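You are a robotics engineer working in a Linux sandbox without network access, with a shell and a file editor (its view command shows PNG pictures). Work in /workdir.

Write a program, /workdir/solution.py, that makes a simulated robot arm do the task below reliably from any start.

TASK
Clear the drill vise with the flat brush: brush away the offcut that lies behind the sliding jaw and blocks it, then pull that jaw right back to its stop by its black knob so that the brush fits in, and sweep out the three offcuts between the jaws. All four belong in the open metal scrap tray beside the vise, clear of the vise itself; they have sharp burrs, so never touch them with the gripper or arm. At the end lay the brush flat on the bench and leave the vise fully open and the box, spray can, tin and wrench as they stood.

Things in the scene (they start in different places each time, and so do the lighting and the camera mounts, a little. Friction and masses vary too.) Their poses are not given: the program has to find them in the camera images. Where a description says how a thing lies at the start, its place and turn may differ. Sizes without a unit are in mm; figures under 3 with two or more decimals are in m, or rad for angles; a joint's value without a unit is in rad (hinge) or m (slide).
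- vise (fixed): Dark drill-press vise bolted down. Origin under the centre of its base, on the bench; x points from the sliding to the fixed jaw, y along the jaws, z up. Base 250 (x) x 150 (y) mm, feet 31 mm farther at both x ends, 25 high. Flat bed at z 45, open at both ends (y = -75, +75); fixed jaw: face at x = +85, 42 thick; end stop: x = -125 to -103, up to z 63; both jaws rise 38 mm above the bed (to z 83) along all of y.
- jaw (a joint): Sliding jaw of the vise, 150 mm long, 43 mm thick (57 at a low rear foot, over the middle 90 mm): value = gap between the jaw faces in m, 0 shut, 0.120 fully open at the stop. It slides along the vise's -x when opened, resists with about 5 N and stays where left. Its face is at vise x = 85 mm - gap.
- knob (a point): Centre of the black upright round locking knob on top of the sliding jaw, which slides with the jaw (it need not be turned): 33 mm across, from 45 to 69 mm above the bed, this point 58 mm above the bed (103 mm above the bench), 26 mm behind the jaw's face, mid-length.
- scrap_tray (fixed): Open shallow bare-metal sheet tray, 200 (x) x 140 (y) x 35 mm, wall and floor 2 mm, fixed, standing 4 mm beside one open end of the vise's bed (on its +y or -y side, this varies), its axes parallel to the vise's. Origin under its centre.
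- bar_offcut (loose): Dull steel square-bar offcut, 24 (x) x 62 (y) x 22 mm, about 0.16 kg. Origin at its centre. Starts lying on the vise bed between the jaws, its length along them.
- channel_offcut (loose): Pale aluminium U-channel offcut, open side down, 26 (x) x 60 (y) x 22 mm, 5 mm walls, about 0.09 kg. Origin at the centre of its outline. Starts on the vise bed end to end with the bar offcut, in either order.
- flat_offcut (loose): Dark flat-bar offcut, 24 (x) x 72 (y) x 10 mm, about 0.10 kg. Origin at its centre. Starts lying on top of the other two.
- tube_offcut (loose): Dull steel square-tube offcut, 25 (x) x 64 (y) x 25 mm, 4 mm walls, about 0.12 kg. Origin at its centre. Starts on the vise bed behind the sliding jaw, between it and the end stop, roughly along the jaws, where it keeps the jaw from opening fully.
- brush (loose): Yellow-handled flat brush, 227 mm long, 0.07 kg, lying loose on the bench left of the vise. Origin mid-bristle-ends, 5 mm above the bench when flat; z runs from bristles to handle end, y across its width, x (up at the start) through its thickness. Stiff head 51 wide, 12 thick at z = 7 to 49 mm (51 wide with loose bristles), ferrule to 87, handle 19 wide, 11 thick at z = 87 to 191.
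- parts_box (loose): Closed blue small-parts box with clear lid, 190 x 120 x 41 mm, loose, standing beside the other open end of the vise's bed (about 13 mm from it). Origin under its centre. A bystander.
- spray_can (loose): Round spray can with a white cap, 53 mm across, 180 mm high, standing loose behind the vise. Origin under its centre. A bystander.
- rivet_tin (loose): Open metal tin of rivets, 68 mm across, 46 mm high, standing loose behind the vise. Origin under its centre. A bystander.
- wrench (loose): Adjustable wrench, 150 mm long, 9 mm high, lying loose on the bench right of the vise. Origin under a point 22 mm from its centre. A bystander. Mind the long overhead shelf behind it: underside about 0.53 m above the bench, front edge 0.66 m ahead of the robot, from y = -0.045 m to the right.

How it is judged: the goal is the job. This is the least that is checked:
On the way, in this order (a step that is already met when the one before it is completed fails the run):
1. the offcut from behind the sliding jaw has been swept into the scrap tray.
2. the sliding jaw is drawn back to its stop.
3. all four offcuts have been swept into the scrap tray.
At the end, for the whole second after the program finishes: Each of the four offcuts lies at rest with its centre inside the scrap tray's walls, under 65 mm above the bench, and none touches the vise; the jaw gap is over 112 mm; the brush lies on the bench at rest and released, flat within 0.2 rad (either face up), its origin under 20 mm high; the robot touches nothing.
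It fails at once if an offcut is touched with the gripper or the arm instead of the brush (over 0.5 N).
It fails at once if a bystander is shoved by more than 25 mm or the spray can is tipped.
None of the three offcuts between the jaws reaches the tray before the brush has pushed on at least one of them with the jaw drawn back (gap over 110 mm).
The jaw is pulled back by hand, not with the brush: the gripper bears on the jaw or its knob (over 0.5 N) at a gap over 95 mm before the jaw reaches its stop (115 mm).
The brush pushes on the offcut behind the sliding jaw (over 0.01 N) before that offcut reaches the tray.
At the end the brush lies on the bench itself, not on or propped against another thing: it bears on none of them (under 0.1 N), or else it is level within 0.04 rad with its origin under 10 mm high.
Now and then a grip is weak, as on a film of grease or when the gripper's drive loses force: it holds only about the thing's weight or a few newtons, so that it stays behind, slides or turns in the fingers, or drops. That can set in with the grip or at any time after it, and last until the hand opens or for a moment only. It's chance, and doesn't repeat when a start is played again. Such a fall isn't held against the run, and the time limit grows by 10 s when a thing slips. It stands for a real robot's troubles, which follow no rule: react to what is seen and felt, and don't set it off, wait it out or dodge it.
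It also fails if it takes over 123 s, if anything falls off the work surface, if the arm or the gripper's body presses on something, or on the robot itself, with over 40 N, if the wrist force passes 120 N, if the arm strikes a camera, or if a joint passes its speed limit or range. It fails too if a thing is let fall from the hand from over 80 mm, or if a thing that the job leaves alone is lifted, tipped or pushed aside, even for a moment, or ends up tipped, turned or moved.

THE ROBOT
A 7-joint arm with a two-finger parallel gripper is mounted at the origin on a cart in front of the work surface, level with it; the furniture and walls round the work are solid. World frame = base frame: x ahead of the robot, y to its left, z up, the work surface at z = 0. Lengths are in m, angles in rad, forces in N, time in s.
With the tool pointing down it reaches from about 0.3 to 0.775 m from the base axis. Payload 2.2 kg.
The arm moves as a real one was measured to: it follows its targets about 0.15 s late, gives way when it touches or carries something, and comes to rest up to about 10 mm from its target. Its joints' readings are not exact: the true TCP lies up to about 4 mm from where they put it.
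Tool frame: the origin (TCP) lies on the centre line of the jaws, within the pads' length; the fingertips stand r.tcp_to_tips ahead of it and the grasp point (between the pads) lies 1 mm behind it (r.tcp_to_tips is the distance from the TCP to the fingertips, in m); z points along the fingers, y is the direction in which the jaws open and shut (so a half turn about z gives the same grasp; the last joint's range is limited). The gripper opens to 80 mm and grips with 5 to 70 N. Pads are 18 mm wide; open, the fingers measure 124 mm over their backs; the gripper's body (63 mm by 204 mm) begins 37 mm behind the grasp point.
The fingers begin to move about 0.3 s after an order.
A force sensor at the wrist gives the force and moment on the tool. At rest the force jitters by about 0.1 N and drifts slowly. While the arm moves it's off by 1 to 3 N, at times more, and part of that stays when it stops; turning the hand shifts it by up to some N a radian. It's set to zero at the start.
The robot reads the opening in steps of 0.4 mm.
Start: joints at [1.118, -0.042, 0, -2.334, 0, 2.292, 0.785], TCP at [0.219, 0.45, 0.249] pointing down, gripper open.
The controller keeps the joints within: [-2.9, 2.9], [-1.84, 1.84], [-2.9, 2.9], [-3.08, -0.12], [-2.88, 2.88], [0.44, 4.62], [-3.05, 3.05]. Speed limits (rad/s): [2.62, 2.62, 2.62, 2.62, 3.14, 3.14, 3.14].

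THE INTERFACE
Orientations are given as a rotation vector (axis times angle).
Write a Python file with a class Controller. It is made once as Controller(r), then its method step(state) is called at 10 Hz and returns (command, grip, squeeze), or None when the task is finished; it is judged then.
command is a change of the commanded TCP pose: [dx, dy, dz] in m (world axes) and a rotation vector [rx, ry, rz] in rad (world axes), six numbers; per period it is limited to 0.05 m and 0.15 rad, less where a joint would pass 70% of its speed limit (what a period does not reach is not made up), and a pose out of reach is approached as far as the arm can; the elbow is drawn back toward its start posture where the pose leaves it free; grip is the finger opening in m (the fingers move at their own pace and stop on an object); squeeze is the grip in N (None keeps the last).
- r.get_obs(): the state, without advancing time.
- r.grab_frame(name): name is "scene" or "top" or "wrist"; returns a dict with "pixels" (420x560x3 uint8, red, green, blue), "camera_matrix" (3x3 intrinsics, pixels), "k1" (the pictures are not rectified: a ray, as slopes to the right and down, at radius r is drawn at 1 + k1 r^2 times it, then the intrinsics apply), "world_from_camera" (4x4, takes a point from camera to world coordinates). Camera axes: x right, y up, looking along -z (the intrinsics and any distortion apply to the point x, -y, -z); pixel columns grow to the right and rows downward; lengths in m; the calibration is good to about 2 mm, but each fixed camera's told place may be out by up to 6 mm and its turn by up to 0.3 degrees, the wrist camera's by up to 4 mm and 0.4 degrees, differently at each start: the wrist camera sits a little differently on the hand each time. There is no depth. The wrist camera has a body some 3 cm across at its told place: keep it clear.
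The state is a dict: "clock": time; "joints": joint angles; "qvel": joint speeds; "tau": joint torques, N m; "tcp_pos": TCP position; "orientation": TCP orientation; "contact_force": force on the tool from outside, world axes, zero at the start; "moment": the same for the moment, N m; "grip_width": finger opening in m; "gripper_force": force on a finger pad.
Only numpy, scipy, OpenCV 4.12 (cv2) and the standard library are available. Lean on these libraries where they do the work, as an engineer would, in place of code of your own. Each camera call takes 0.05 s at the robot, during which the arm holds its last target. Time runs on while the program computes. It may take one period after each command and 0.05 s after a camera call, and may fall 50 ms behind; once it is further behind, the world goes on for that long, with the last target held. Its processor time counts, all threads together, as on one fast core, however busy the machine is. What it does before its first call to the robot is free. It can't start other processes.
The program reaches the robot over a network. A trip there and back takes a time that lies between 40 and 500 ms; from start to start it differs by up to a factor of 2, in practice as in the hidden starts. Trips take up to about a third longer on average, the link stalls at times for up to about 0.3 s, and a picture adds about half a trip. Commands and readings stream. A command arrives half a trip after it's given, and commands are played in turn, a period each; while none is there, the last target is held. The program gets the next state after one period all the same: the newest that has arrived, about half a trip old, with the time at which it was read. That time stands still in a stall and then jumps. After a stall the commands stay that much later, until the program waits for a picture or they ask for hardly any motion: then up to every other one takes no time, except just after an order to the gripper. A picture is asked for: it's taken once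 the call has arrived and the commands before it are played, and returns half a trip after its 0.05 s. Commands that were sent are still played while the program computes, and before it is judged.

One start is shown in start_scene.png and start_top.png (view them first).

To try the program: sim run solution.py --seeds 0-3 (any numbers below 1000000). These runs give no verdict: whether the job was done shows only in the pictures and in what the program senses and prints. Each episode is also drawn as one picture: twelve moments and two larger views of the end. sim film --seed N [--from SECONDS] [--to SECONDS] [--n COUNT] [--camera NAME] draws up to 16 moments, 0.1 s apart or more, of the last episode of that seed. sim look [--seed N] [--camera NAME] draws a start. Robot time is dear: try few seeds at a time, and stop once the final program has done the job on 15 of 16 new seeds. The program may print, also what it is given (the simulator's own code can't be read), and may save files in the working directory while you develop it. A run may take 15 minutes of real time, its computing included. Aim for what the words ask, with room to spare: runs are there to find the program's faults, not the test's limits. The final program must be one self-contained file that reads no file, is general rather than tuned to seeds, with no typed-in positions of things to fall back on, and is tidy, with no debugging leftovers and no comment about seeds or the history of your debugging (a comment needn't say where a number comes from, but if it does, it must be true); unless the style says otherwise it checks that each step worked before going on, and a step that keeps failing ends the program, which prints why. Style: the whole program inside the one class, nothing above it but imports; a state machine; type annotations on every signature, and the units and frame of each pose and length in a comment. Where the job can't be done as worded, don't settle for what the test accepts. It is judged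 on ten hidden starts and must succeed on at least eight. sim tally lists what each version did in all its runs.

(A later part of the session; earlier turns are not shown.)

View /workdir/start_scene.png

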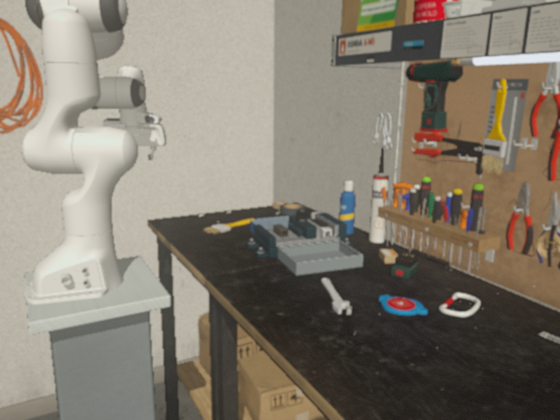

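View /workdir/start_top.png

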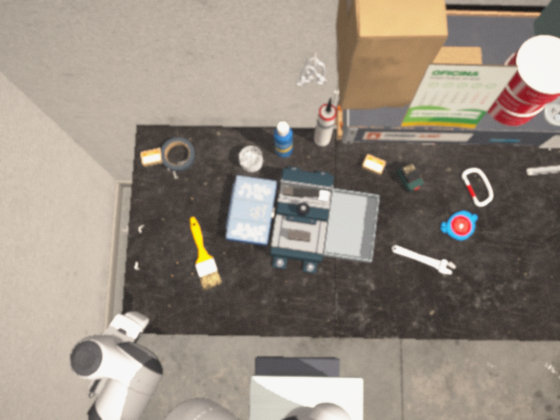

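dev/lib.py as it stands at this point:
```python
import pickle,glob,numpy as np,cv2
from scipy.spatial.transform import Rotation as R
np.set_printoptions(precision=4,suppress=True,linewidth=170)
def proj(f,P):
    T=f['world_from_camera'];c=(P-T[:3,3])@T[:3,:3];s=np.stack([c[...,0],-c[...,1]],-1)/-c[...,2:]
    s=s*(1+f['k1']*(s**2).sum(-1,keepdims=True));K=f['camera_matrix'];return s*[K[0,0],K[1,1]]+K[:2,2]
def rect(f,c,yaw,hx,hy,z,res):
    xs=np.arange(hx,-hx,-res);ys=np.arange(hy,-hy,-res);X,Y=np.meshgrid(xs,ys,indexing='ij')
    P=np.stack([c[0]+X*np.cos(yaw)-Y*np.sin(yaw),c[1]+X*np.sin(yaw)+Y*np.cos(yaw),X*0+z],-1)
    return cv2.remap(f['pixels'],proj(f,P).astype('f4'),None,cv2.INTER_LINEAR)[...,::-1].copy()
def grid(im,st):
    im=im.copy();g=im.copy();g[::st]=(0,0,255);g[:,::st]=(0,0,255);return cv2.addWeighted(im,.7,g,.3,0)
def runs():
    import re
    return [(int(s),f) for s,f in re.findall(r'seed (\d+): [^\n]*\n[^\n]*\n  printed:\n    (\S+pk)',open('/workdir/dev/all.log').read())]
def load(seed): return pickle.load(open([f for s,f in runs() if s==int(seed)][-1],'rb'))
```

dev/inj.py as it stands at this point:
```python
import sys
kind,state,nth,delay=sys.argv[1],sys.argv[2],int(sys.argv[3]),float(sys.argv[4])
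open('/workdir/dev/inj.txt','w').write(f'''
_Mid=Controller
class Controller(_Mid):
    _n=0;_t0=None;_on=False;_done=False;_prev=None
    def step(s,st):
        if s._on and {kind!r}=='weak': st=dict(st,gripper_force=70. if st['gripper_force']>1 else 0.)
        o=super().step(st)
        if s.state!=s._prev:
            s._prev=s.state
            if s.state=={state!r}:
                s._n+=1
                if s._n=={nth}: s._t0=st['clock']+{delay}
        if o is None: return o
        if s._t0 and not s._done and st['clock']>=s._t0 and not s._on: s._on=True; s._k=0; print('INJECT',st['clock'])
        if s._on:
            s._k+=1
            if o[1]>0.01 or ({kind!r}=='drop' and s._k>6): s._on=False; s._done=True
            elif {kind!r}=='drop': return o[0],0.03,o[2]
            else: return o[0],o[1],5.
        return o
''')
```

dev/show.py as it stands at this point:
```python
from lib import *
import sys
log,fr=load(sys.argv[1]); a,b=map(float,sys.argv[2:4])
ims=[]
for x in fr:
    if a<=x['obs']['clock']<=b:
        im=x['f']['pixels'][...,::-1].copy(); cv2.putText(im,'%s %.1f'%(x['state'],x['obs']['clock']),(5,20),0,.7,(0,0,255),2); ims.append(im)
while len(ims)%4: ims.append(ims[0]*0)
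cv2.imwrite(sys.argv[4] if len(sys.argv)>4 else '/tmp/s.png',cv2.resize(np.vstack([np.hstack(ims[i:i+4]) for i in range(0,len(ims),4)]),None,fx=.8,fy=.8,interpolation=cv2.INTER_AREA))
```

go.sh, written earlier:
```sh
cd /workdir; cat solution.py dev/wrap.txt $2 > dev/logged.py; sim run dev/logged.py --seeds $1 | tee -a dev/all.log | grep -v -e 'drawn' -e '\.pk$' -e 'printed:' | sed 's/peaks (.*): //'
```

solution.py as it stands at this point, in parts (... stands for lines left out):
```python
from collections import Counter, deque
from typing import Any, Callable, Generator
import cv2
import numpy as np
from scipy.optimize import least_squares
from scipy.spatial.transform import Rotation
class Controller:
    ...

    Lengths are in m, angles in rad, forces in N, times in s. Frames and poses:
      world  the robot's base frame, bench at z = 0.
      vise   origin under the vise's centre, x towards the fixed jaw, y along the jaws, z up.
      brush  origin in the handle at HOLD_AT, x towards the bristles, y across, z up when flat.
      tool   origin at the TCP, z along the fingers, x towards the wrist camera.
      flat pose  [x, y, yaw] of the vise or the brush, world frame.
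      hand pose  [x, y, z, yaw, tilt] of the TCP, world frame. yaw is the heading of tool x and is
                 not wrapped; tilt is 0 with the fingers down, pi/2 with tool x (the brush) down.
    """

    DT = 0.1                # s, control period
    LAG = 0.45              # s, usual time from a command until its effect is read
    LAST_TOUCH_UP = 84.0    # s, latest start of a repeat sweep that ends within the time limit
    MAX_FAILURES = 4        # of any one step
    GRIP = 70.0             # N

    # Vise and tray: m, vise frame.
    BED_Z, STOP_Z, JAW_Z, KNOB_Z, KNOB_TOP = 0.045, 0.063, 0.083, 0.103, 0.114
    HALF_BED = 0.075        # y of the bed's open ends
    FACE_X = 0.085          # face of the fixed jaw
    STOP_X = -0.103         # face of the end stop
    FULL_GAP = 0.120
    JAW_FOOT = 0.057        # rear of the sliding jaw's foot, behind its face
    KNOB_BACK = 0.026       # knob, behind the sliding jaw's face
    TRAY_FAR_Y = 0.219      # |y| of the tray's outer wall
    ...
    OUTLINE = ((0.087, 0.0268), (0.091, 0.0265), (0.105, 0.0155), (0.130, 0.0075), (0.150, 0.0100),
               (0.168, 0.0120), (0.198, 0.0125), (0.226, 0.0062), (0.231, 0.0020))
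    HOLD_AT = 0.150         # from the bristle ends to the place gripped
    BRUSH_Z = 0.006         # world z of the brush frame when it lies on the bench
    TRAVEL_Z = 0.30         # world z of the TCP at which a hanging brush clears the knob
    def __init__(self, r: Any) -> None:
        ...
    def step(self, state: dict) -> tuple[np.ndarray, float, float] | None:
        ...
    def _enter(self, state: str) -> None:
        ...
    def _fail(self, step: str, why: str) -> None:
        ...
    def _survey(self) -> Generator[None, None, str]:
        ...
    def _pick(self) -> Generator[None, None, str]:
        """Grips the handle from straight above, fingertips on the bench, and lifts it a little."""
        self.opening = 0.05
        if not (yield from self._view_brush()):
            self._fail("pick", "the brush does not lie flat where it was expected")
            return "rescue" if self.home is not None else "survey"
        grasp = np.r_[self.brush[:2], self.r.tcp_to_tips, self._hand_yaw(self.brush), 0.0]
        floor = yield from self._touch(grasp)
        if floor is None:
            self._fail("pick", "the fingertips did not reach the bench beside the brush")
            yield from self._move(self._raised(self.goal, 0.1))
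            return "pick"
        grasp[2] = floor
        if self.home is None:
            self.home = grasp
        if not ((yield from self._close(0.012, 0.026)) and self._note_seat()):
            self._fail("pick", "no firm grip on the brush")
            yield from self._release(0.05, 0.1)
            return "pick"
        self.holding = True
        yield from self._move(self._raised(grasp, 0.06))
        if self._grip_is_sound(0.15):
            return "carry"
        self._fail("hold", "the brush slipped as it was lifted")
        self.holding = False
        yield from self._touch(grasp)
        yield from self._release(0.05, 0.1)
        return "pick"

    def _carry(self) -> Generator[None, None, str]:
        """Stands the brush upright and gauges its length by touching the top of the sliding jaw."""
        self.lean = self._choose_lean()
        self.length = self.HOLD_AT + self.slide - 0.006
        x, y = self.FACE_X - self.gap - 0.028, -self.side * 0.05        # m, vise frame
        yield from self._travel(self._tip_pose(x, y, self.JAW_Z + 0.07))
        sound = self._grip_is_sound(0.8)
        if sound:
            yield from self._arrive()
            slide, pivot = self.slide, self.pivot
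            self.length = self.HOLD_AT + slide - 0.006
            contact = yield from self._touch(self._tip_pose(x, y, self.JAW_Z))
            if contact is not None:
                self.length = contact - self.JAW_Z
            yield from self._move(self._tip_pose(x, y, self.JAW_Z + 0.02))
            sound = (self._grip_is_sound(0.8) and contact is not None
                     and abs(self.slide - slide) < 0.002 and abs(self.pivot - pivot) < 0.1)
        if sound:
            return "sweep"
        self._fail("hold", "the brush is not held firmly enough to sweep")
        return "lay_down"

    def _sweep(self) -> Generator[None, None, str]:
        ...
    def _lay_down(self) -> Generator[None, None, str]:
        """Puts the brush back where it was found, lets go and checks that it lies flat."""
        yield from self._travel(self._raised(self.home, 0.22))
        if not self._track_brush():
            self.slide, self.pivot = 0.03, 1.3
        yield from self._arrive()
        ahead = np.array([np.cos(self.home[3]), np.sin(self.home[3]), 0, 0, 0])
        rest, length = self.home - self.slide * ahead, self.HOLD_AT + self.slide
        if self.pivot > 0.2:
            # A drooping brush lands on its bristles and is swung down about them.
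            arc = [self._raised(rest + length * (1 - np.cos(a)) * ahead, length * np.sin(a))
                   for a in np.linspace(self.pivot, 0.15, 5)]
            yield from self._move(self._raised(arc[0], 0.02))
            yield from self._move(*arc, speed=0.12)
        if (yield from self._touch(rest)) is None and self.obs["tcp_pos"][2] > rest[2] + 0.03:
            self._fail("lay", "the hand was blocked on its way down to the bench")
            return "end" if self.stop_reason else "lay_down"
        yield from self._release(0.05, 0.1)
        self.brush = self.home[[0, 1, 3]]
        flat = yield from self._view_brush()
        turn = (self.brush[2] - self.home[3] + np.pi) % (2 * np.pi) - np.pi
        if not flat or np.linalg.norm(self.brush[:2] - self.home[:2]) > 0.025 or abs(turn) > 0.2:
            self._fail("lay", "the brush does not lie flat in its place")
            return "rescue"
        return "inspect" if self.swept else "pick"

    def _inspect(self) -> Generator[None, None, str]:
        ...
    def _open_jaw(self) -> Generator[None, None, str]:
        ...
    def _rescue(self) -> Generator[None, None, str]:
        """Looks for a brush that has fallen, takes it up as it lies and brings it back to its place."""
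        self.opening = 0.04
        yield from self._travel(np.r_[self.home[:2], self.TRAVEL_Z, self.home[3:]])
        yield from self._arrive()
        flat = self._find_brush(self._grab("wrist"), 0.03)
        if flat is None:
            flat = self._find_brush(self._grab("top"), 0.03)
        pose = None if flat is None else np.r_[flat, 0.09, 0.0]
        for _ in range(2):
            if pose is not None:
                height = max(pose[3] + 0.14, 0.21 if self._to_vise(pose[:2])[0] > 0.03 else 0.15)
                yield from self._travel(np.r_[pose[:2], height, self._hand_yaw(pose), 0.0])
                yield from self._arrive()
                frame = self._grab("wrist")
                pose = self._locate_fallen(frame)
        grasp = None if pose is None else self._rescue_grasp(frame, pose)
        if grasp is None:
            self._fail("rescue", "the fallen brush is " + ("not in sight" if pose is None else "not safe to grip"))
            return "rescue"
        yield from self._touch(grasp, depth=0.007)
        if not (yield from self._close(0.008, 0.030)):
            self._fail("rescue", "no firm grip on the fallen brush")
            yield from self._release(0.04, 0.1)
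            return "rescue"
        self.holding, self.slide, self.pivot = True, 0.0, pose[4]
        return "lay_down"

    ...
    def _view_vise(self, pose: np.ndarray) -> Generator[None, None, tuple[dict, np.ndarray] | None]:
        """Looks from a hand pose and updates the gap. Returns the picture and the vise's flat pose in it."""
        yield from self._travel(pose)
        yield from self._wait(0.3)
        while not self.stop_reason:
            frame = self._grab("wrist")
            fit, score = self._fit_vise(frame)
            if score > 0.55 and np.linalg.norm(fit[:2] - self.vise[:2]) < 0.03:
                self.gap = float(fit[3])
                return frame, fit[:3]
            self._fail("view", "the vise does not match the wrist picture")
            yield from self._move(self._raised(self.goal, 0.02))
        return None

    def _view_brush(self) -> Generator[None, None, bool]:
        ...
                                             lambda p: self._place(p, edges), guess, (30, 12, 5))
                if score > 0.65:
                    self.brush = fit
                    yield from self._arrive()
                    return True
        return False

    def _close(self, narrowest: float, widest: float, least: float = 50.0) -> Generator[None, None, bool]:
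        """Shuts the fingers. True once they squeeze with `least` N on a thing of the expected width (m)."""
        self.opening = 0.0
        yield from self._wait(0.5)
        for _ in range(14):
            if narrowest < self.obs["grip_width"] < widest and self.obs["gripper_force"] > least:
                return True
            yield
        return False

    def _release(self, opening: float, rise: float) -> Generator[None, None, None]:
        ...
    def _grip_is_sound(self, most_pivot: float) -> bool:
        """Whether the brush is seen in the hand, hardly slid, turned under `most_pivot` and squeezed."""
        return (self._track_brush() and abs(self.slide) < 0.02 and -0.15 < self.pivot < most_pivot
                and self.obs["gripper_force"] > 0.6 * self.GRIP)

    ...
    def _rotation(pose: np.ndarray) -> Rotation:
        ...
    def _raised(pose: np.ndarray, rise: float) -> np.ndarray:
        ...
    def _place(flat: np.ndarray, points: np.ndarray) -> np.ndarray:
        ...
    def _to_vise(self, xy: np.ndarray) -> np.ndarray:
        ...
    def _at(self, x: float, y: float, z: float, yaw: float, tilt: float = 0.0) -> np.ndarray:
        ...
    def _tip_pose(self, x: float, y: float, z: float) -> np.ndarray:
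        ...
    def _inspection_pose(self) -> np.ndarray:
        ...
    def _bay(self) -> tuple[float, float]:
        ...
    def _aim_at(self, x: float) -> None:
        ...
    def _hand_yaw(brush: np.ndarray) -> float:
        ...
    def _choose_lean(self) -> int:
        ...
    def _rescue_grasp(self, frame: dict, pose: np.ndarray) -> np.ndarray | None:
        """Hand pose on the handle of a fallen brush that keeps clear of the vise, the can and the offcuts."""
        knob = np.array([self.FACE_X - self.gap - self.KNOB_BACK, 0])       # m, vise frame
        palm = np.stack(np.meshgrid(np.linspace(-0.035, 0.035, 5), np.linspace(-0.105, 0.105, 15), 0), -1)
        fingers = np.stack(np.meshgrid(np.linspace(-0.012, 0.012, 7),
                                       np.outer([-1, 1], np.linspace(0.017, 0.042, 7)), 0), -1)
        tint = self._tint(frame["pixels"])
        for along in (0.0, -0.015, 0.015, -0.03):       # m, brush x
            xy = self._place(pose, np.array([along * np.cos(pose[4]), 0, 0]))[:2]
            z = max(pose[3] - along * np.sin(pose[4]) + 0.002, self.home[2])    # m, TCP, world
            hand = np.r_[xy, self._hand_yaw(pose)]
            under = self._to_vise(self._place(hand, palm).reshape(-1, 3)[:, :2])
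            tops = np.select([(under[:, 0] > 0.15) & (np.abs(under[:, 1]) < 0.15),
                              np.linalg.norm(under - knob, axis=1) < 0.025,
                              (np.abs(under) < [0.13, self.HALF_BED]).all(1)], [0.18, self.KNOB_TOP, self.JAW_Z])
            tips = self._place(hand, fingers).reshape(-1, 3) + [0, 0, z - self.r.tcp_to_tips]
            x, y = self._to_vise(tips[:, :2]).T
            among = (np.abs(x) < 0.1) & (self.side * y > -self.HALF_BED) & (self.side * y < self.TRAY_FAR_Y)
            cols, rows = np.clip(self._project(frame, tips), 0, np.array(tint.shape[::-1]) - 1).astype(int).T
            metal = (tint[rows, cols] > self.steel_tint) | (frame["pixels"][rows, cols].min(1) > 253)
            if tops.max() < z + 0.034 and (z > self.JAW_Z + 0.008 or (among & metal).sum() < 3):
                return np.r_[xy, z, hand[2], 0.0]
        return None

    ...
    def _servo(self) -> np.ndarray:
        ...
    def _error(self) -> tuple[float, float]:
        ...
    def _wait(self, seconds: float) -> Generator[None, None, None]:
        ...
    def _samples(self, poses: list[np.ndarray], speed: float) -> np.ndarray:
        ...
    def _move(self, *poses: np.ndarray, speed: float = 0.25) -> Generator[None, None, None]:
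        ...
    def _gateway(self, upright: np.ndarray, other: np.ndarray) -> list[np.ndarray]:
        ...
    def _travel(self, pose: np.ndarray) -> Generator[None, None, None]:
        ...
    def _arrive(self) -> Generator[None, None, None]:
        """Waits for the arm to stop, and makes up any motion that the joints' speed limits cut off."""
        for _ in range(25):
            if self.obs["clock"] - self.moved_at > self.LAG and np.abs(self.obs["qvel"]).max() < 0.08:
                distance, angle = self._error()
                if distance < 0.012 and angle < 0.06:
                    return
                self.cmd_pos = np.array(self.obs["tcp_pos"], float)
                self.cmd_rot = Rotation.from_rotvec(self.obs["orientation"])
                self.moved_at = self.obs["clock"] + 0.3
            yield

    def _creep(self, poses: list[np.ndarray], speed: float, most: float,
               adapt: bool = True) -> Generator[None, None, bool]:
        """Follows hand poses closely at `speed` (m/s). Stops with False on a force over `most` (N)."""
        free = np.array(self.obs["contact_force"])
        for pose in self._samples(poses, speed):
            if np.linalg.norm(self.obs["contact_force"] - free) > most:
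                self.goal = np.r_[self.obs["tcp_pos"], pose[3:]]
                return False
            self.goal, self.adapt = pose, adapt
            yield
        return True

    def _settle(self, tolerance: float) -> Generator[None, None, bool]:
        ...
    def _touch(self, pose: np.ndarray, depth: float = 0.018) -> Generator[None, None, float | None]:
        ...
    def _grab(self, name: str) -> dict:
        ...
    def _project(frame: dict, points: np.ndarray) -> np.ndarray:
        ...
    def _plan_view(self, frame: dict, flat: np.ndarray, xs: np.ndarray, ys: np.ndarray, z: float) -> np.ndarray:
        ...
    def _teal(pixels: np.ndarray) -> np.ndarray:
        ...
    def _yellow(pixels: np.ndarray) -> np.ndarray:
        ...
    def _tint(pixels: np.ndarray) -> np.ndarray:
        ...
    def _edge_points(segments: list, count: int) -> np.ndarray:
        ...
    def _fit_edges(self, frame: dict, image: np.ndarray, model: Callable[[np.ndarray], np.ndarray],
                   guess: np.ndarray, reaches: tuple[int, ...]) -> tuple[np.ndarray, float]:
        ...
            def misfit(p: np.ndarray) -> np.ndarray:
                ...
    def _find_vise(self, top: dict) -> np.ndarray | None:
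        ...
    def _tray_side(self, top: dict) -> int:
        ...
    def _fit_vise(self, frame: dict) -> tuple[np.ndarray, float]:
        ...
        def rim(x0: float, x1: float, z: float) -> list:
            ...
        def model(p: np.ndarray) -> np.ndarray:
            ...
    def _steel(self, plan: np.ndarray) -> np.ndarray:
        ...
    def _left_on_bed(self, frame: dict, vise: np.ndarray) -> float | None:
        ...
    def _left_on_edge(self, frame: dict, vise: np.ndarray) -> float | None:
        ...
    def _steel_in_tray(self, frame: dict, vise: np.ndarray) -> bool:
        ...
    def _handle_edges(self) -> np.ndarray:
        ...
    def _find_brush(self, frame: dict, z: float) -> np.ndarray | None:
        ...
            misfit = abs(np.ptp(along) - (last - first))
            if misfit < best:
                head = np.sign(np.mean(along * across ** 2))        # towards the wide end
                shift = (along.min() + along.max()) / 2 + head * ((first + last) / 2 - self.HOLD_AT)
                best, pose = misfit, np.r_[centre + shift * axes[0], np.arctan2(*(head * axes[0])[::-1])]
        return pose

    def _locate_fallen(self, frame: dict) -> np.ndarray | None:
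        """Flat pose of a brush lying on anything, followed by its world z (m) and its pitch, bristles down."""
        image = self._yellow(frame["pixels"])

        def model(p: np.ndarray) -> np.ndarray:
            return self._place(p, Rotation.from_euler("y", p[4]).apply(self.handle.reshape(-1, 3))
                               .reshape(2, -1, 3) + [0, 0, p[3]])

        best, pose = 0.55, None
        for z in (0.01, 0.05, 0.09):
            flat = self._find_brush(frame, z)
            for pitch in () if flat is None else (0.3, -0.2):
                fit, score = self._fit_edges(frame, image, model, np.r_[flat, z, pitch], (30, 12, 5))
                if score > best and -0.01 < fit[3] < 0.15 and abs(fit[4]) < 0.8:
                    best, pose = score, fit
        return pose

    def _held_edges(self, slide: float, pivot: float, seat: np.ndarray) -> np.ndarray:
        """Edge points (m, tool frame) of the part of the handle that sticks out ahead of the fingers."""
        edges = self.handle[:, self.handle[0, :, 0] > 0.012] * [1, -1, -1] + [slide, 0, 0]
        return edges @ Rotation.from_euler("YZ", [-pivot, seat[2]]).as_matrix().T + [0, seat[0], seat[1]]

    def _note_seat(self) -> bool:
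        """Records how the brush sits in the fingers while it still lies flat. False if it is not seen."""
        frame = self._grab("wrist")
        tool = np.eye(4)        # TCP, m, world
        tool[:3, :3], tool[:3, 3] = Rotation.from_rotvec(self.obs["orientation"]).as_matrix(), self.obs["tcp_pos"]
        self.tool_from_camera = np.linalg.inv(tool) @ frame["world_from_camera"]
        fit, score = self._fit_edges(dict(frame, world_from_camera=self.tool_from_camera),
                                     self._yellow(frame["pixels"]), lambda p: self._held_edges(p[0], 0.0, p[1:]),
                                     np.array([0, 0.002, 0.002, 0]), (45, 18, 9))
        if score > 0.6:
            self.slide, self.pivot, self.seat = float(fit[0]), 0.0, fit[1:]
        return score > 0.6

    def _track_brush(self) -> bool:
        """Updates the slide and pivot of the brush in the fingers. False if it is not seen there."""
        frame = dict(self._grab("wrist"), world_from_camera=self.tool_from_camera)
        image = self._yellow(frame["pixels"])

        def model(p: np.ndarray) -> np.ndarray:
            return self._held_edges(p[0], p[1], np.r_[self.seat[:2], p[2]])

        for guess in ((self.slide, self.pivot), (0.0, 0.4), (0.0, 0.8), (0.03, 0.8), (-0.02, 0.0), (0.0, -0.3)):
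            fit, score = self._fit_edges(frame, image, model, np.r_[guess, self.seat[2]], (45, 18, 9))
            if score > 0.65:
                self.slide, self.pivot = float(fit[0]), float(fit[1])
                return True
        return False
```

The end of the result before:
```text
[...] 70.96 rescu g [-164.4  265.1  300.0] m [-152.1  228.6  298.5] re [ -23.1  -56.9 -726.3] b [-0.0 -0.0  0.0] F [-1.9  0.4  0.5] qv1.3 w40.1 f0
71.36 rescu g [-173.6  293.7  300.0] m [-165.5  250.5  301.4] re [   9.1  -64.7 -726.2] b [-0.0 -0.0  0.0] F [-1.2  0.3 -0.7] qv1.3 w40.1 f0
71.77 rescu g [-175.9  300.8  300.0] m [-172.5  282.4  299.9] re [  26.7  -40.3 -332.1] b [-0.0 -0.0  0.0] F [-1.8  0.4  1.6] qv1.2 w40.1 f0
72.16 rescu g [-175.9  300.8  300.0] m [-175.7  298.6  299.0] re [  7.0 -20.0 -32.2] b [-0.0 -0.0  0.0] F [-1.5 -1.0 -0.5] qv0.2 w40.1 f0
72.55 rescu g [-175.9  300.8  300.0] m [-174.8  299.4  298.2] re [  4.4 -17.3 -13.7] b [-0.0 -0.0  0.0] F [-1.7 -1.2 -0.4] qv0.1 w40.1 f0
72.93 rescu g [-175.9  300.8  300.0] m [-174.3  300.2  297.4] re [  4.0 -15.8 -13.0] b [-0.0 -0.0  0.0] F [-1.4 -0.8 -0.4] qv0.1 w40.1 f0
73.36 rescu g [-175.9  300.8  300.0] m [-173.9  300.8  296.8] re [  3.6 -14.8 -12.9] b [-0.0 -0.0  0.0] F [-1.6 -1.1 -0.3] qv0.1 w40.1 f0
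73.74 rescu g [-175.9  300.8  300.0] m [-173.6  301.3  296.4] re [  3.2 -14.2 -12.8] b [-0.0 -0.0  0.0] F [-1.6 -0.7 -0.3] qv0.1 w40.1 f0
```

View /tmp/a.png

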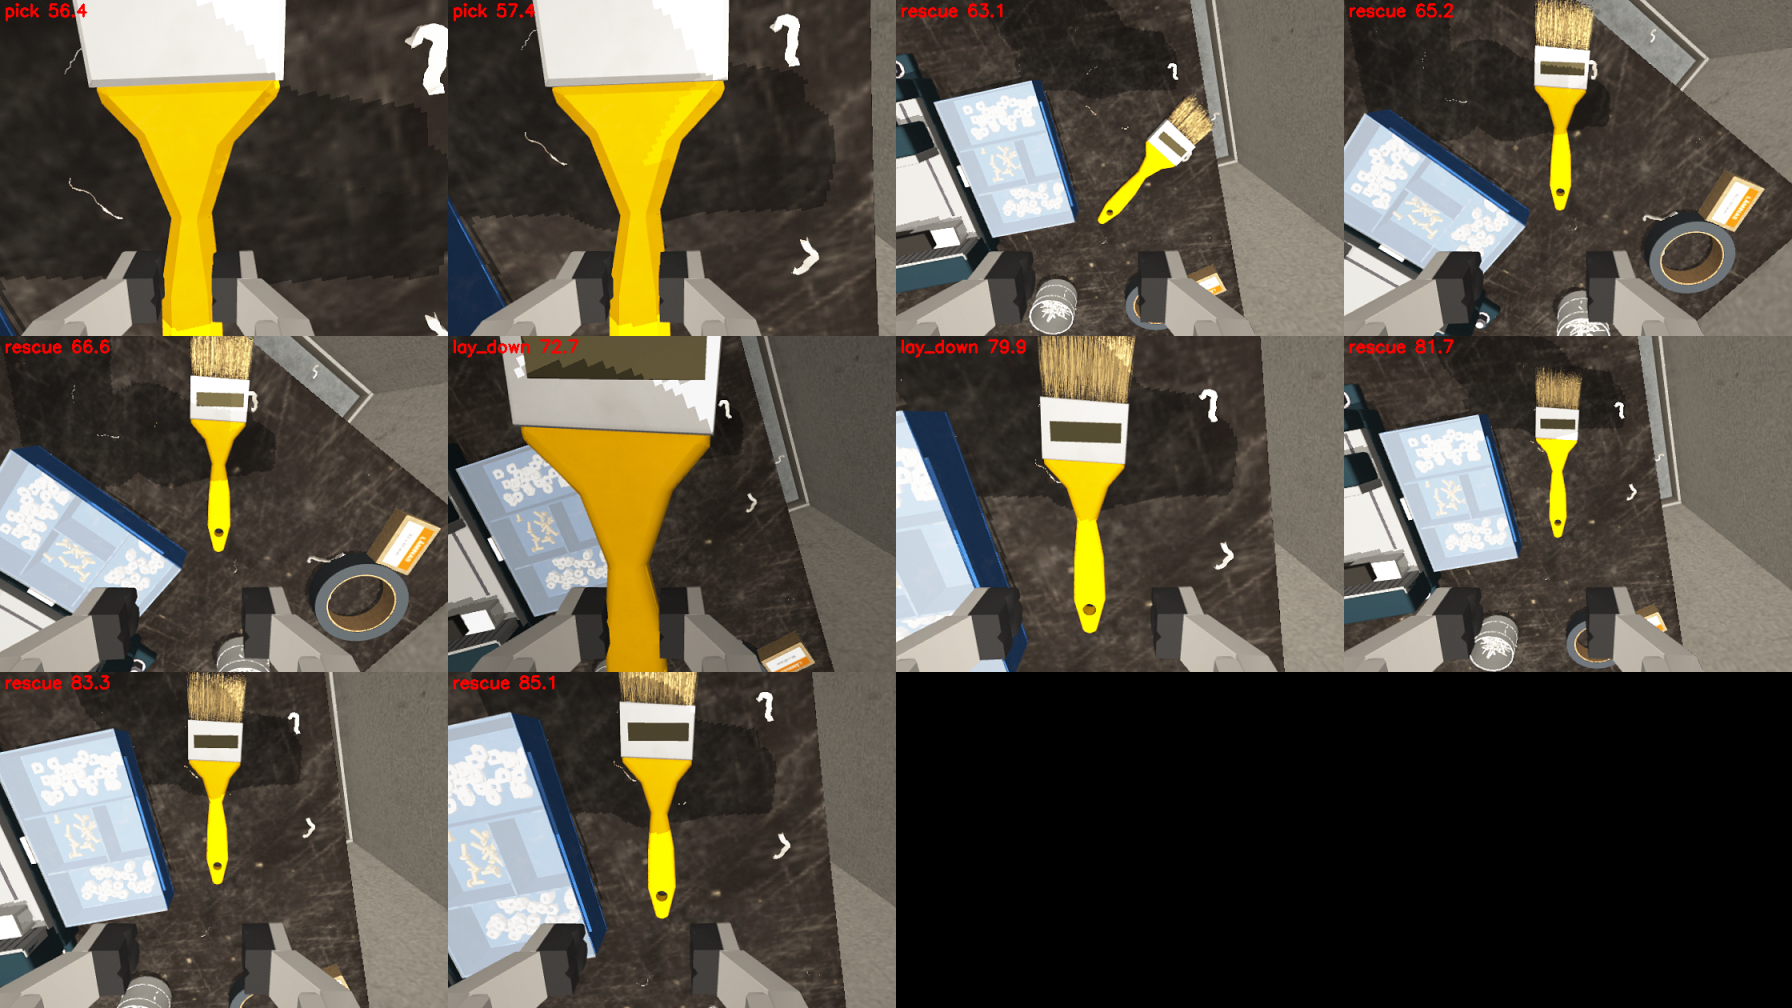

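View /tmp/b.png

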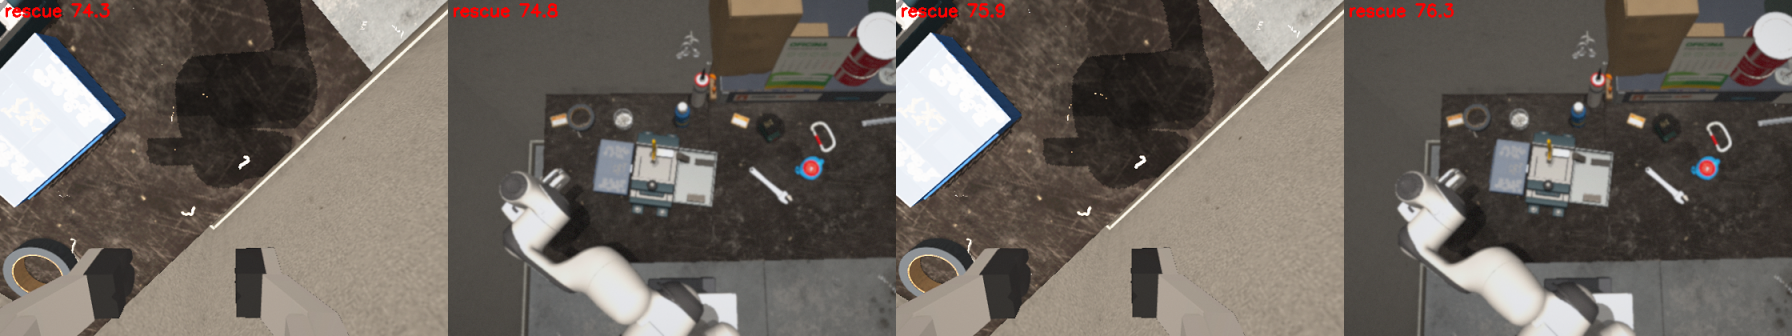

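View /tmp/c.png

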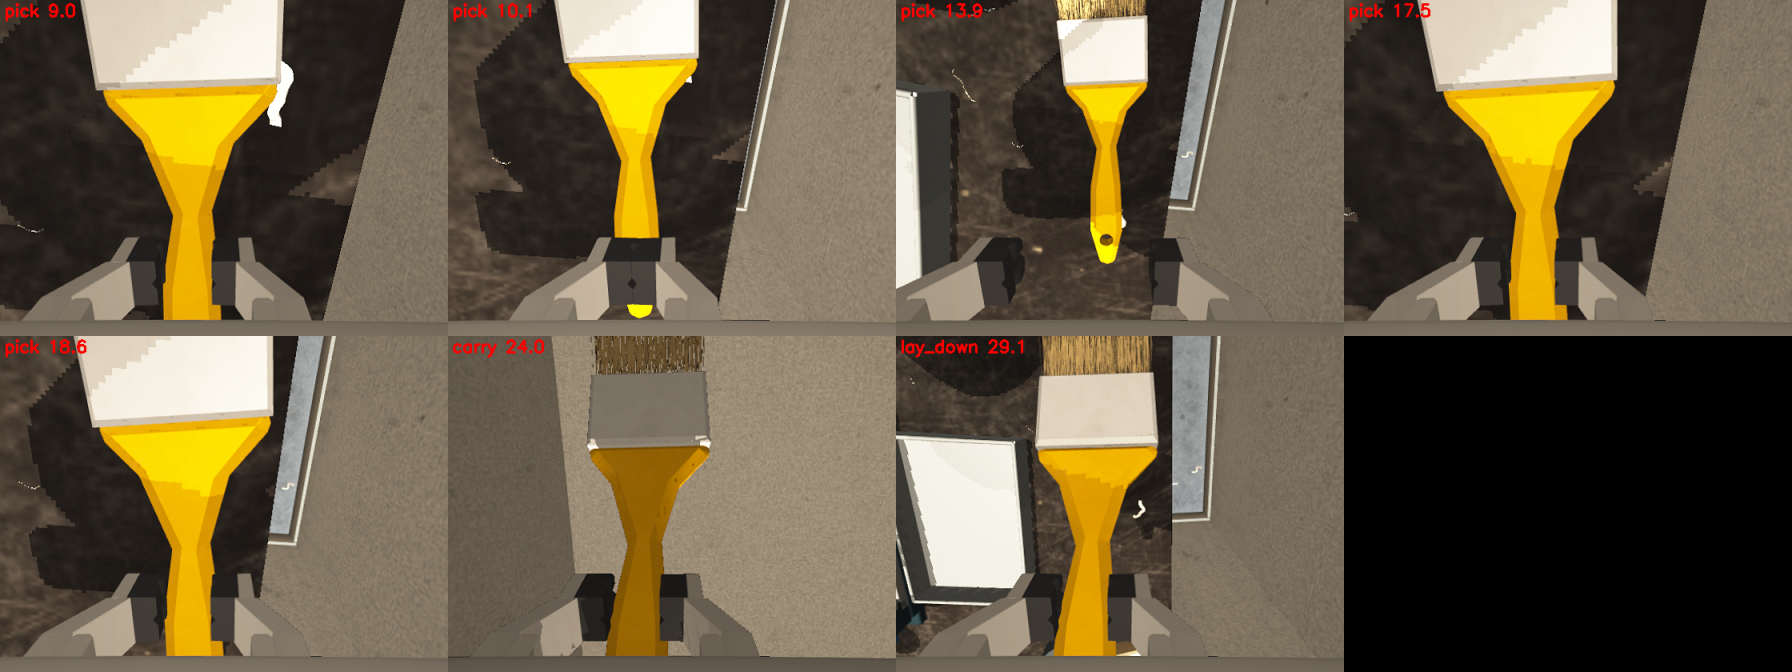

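```bash
cd /workdir/dev; cat > dips.py <<'E'
from lib import *
import itertools,sys
n=0
for s,fn in runs()[int(sys.argv[1]):]:
    log,fr=pickle.load(open(fn,'rb'))
    for k,g in itertools.groupby(log,lambda l:l['opening']==0):
        g=list(g)
        if not k: continue
        c=[l for l in g if .012<l['grip_width']<.034]
        if not c: continue
        n+=1;t0=c[0]['clock']; d=[l for l in c if l['gripper_force']<45 and l['clock']>t0+.35]
        if d: print(s,'grip at %.1f'%t0,g[0]['state'],'dip +%.1f..+%.1f'%(d[0]['clock']-t0,d[-1]['clock']-t0),'min %.1f'%min(l['gripper_force'] for l in d),d[0]['state'],len(d))
print(n,'grips')
E
python3 dips.py 0; cat > t8.py <<'E'
from lib import *
import sys; sys.path.insert(0,'..')
from solution import Controller
c=Controller.__new__(Controller); c.handle=c._handle_edges()
for s in sys.argv[1:]:
    log,fr=load(s); o=[]
    for x in fr:
        if x['name']=='wrist' and x['state'] in('pick','lay_down') and x['obs']['grip_width']>.04:
            f=x['f'];g=c._find_brush(f,.006)
            m=lambda p:c._place(p,R.from_euler('y',p[4]).apply(c.handle.reshape(-1,3)).reshape(2,-1,3)+[0,0,p[3]])
            p,sc=c._fit_edges(f,c._yellow(f['pixels']),m,np.r_[g,.006,0],(30,12,5)); o.append('z%.1f p%.3f %.2f'%(p[3]*1e3,p[4],sc))
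    print(s,' | '.join(o))
E
python3 t8.py 1 2 3 4 5 6 7 107 122 130
```

```text
0 grip at 49.8 open_jaw dip +0.4..+2.9 min 40.0 open_jaw 26
0 grip at 64.1 pick dip +0.9..+1.4 min 13.6 carry 6
2 grip at 8.8 pick dip +0.4..+0.5 min 5.8 pick 2
5 grip at 8.3 pick dip +0.8..+1.2 min 4.3 pick 5
6 grip at 8.7 pick dip +0.8..+1.3 min 4.4 pick 5
6 grip at 55.7 pick dip +0.8..+3.9 min 0.0 pick 13
7 grip at 8.3 pick dip +0.7..+1.1 min 13.5 pick 5
7 grip at 51.3 pick dip +14.0..+14.8 min 0.0 sweep 9
43 grips
1 z10.2 p-0.006 0.98 | z9.5 p-0.002 0.97 | z10.5 p-0.019 0.90 | z9.8 p-0.005 0.97
2 z9.3 p-0.012 0.97 | z9.1 p-0.009 0.96 | z9.2 p-0.015 0.97 | z9.0 p-0.010 0.97
3 z11.7 p-0.011 0.98 | z10.1 p-0.001 0.95 | z10.7 p-0.006 0.96 | z10.4 p-0.004 0.97
4 z6.7 p-0.010 0.96 | z6.0 p-0.010 0.96 | z6.2 p-0.008 0.98 | z6.3 p-0.014 0.97
5 z8.4 p-0.013 0.97 | z8.5 p-0.015 0.97 | z7.3 p-0.005 0.98 | z7.8 p-0.007 0.98 | z7.4 p-0.006 0.97 | z7.5 p-0.006 0.98 | z7.9 p-0.011 0.95
6 z13.7 p-0.020 0.96 | z13.1 p-0.017 0.96 | z12.8 p-0.010 0.96 | z12.5 p-0.012 0.97 | z14.0 p-0.002 0.96 | z14.2 p-0.003 0.96 | z14.1 p-0.003 0.95 | z14.1 p-0.003 0.95
7 z10.4 p-0.006 0.97 | z10.2 p-0.005 0.97 | z10.4 p-0.011 0.97
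107 z7.7 p-0.025 0.98 | z7.7 p-0.026 0.97 | z7.8 p-0.025 0.98 | z7.8 p-0.027 0.96
122 z7.7 p-0.018 0.97 | z7.9 p-0.018 0.97 | z7.1 p-0.014 0.98 | z7.5 p-0.014 0.98
130 z8.8 p-0.016 0.97 | z9.1 p-0.021 0.96 | z9.2 p-0.021 0.97 | z9.2 p-0.022 0.97
```

```bash
cd /workdir; python3 - <<'E'
s=open('solution.py').read()
def rep(a,b):
    global s
    assert s.count(a)==1,a
    s=s.replace(a,b)
a=s.index('        if not ((yield from self._close(0.012, 0.026))');b=s.index('    def _carry(')
s=s[:a]+'''        while not ((yield from self._close(0.012, 0.026)) and self._note_seat()):
            self._fail("hold", "no firm grip on the brush")
            if self.stop_reason or self.obs["grip_width"] < 0.012:
                yield from self._release(0.05, 0.1)
                return "pick"
            yield from self._release(0.035, 0.0)
        yield from self._move(self._raised(grasp, 0.06))
        if self._grip_is_sound(0.15):
            self.holding = True
            return "carry"
        self._fail("hold", "the brush slipped as it was lifted")
        if self.obs["grip_width"] > 0.008:
            yield from self._touch(grasp)
        yield from self._release(0.05, 0.06)
        return "pick"

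'''+s[b:]
rep('''        if not self._track_brush():
            self.slide, self.pivot = 0.03, 1.3
''','''        if not self._track_brush():
            self.slide, self.pivot = 0.0, 1.3
''')
rep("            yield from self._move(self._raised(arc[0], 0.02))\n            yield from self._move(*arc, speed=0.12)","            yield from self._move(self._raised(arc[0], 0.02))\n            yield from self._move(*arc, speed=0.14)")
rep("> 0.025 or abs(turn) > 0.2","> 0.03 or abs(turn) > 0.2")
a=s.index('        frame = self._grab("wrist")\n        edges = self.handle + [0, 0');b=s.index('    def _close(')
s=s[:a]+'''        pose = self._locate_brush(self._grab("wrist"))
        if pose is None or not self._lies_flat(pose):
            return False
        self.brush = pose[:3]
        yield from self._arrive()
        return True

'''+s[b:]
a=s.index('    def _locate_fallen(');b=s.index('    def _held_edges(')
s=s[:a]+'''    def _locate_brush(self, frame: dict) -> np.ndarray | None:
        """Full pose of the brush from a close wrist picture, whatever it lies on; None if it is not seen."""
        image = self._yellow(frame["pixels"])

        def model(p: np.ndarray) -> np.ndarray:
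            return self._place(p, self.handle @ Rotation.from_euler("y", p[4]).as_matrix().T + [0, 0, p[3]])

        best, pose = 0.6, None
        for z in (self.BRUSH_Z, 0.05, 0.09):        # m, world
            flat = self._find_brush(frame, z)
            for pitch in () if flat is None else (0.0, 0.4):
                fit, score = self._fit_edges(frame, image, model, np.r_[flat, z, pitch], (30, 12, 5))
                if score > best and -0.01 < fit[3] < 0.15 and abs(fit[4]) < 0.8:
                    best, pose = score, fit
                if best > 0.88:
                    return pose
        return pose

    @staticmethod
    def _lies_flat(pose: np.ndarray) -> bool:
        """Whether a full pose is that of a brush lying level on the bench."""
        return bool(pose[3] < 0.021 and abs(pose[4]) < 0.08)

'''+s[b:]
s=s.replace("_locate_fallen","_locate_brush")
rep('''      hand pose  [x''','''      full pose  [x, y, yaw, z, pitch] of the brush, world frame; pitch > 0 with the bristles down.
      hand pose  [x''')
rep('''            return "rescue"
        yield from self._touch(grasp, depth=0.007)''','''            return "rescue"
        if self._lies_flat(pose) and np.allclose(grasp[:2], pose[:2]) and not self.swept:
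            self.brush = pose[:3]
            return "pick"
        yield from self._touch(grasp, depth=0.009)''')
rep('''        for _ in range(2):
            if pose is not None:
                height''','''        for _ in range(2):      # the second look is from closer and squarely above the handle
            if pose is not None:
                height''')
rep('"""Hand pose on the handle of a fallen brush that keeps','"""Hand pose on the handle of a brush at this full pose that keeps')
rep('''            return self._held_edges(p[0], p[1], np.r_[self.seat[:2], p[2]])''','''            return self._held_edges(p[0], p[1], np.array([p[2], self.seat[1], p[3]]))''')
rep("np.r_[guess, self.seat[2]]","np.r_[guess, self.seat[::2]]")
rep('''"""Records how the brush sits in the fingers while it still lies flat. False if it is not seen."""''','''"""Records how the brush sits in the fingers while it lies flat. False if unseen or weakly held."""''')
rep("        return score > 0.6\n","        return score > 0.6 and self.obs[\"gripper_force\"] > self.WEAK_GRIP\n")
rep('self.obs["gripper_force"] > 0.6 * self.GRIP','self.obs["gripper_force"] > self.WEAK_GRIP')
rep("    GRIP = 70.0             # N\n","    GRIP = 70.0             # N, squeeze ordered\n    WEAK_GRIP = 40.0        # N, on a pad, below which the brush is not held well\n")
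rep("least: float = 50.0","least: float = WEAK_GRIP")
a=s.index('        for _ in range(25):\n            if self.obs["clock"] - self.moved_at');b=s.index('    def _creep(')
s=s[:a]+'''        for _ in range(25):
            if self.obs["clock"] - self.moved_at > self.LAG and np.abs(self.obs["qvel"]).max() < 0.2:
                distance, angle = self._error()
                if distance < 0.013 and angle < 0.065:
                    return
                if self.obs["clock"] - self.moved_at > 2 * self.LAG:
                    self.cmd_pos = np.array(self.obs["tcp_pos"], float)
                    self.cmd_rot = Rotation.from_rotvec(self.obs["orientation"])
                    self.moved_at = self.obs["clock"] + 0.2
            yield

'''+s[b:]
rep("MAX_FAILURES = 4 ","MAX_FAILURES = 5 ")
open('solution.py','w').write(s)
E
python3 dev/inj.py drop carry 1 2.6; bash dev/go.sh 9 dev/inj.txt
python3 dev/inj.py weak sweep 2 2.5; bash dev/go.sh 8 dev/inj.txt; cd dev; python3 show.py 9 11 50 /tmp/a.png;  python3 show.py 8 58 130 /tmp/b.png
```

View /tmp/a.png

View /tmp/b.png

```text
seed 9: ran (102.67 s, 0.14 s of it while the program computed)
  {'wrist_N': 22.87, 'joint_speed': 0.47}
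    INJECT 11.525
    12.8 s: the brush is not held firmly enough to sweep
    13.0 s: the brush has left the fingers
    74.5 s: no firm grip on the brush
    76.7 s: no firm grip on the brush
    Done: the vise is clear and open.
    [0.498  0.053  0.1365] 1 gap 120.5 | 0 survey 96 | 3 pick 96 T2.2/1 91 93 ( s1 p0.00 f69) | 9 carry+1 0 0 0 0 0 0 (LOST s1 p0.00 f0) | 12 lay_down | 13 rescue 97 94 T2.0/2 | 25 lay_down 91 ( s-1 p0.04 f70) T3.4/2 93 | 32 pick 92 T2.2/1 82 86 ( s1 p-0.02 f70) | 37 carry+1 80 ( s1 p-0.02 f70) T-1.0/0 80 ( s1 p-0.02 f70) | 44 sweep | 49 lay_down 84 ( s1 p-0.02 f70) T1.6/2 93 | 57 inspect 96 | 59 open_jaw 88 | 68 pick 87 87 86 88 T2.3/2 82 80 84 86 ( s2 p-0.02 f70) | 79 carry+1 80 ( s2 p-0.02 f70) T-1.4/1 82 ( s2 p-0.02 f70) | 86 sweep | 91 lay_down 89 ( s2 p0.02 f70) T1.9/2 91 | 99 inspect 97 | 101 end
1 run
seed 8: ran (97.34 s, 0.18 s of it while the program computed)
  {'wrist_N': 20.7, 'joint_speed': 0.49}
    INJECT 54.5583
    68.5 s: an offcut is still on the vise's bed
    Done: the vise is clear and open.
    [0.506  0.0461 0.1424] 1 gap 120.4 | 0 survey 94 | 3 pick 96 T2.2/2 91 91 ( s3 p0.00 f70) | 9 carry+1 93 ( s4 p0.14 f70) T1.1/1 91 ( s4 p0.14 f70) | 15 sweep | 21 lay_down 91 ( s4 p0.13 f70) T3.7/2 95 | 29 inspect 96 | 30 open_jaw 94 | 39 pick 96 T2.2/3 93 89 ( s1 p0.00 f70) | 46 carry+1 91 ( s1 p0.02 f70) T0.3/1 91 ( s1 p0.01 f70) | 52 sweep | 58 lay_down 93 ( s2 p0.67 f5) T1.9/1 96 | 66 inspect 95 | 68 pick 96 T2.4/3 91 91 ( s1 p0.00 f70) | 74 carry+1 91 ( s1 p0.01 f70) T0.3/1 91 ( s1 p0.01 f70) | 80 sweep | 86 lay_down 93 ( s1 p0.03 f70) T2.4/1 95 | 94 inspect 98 | 96 end
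1 run
```

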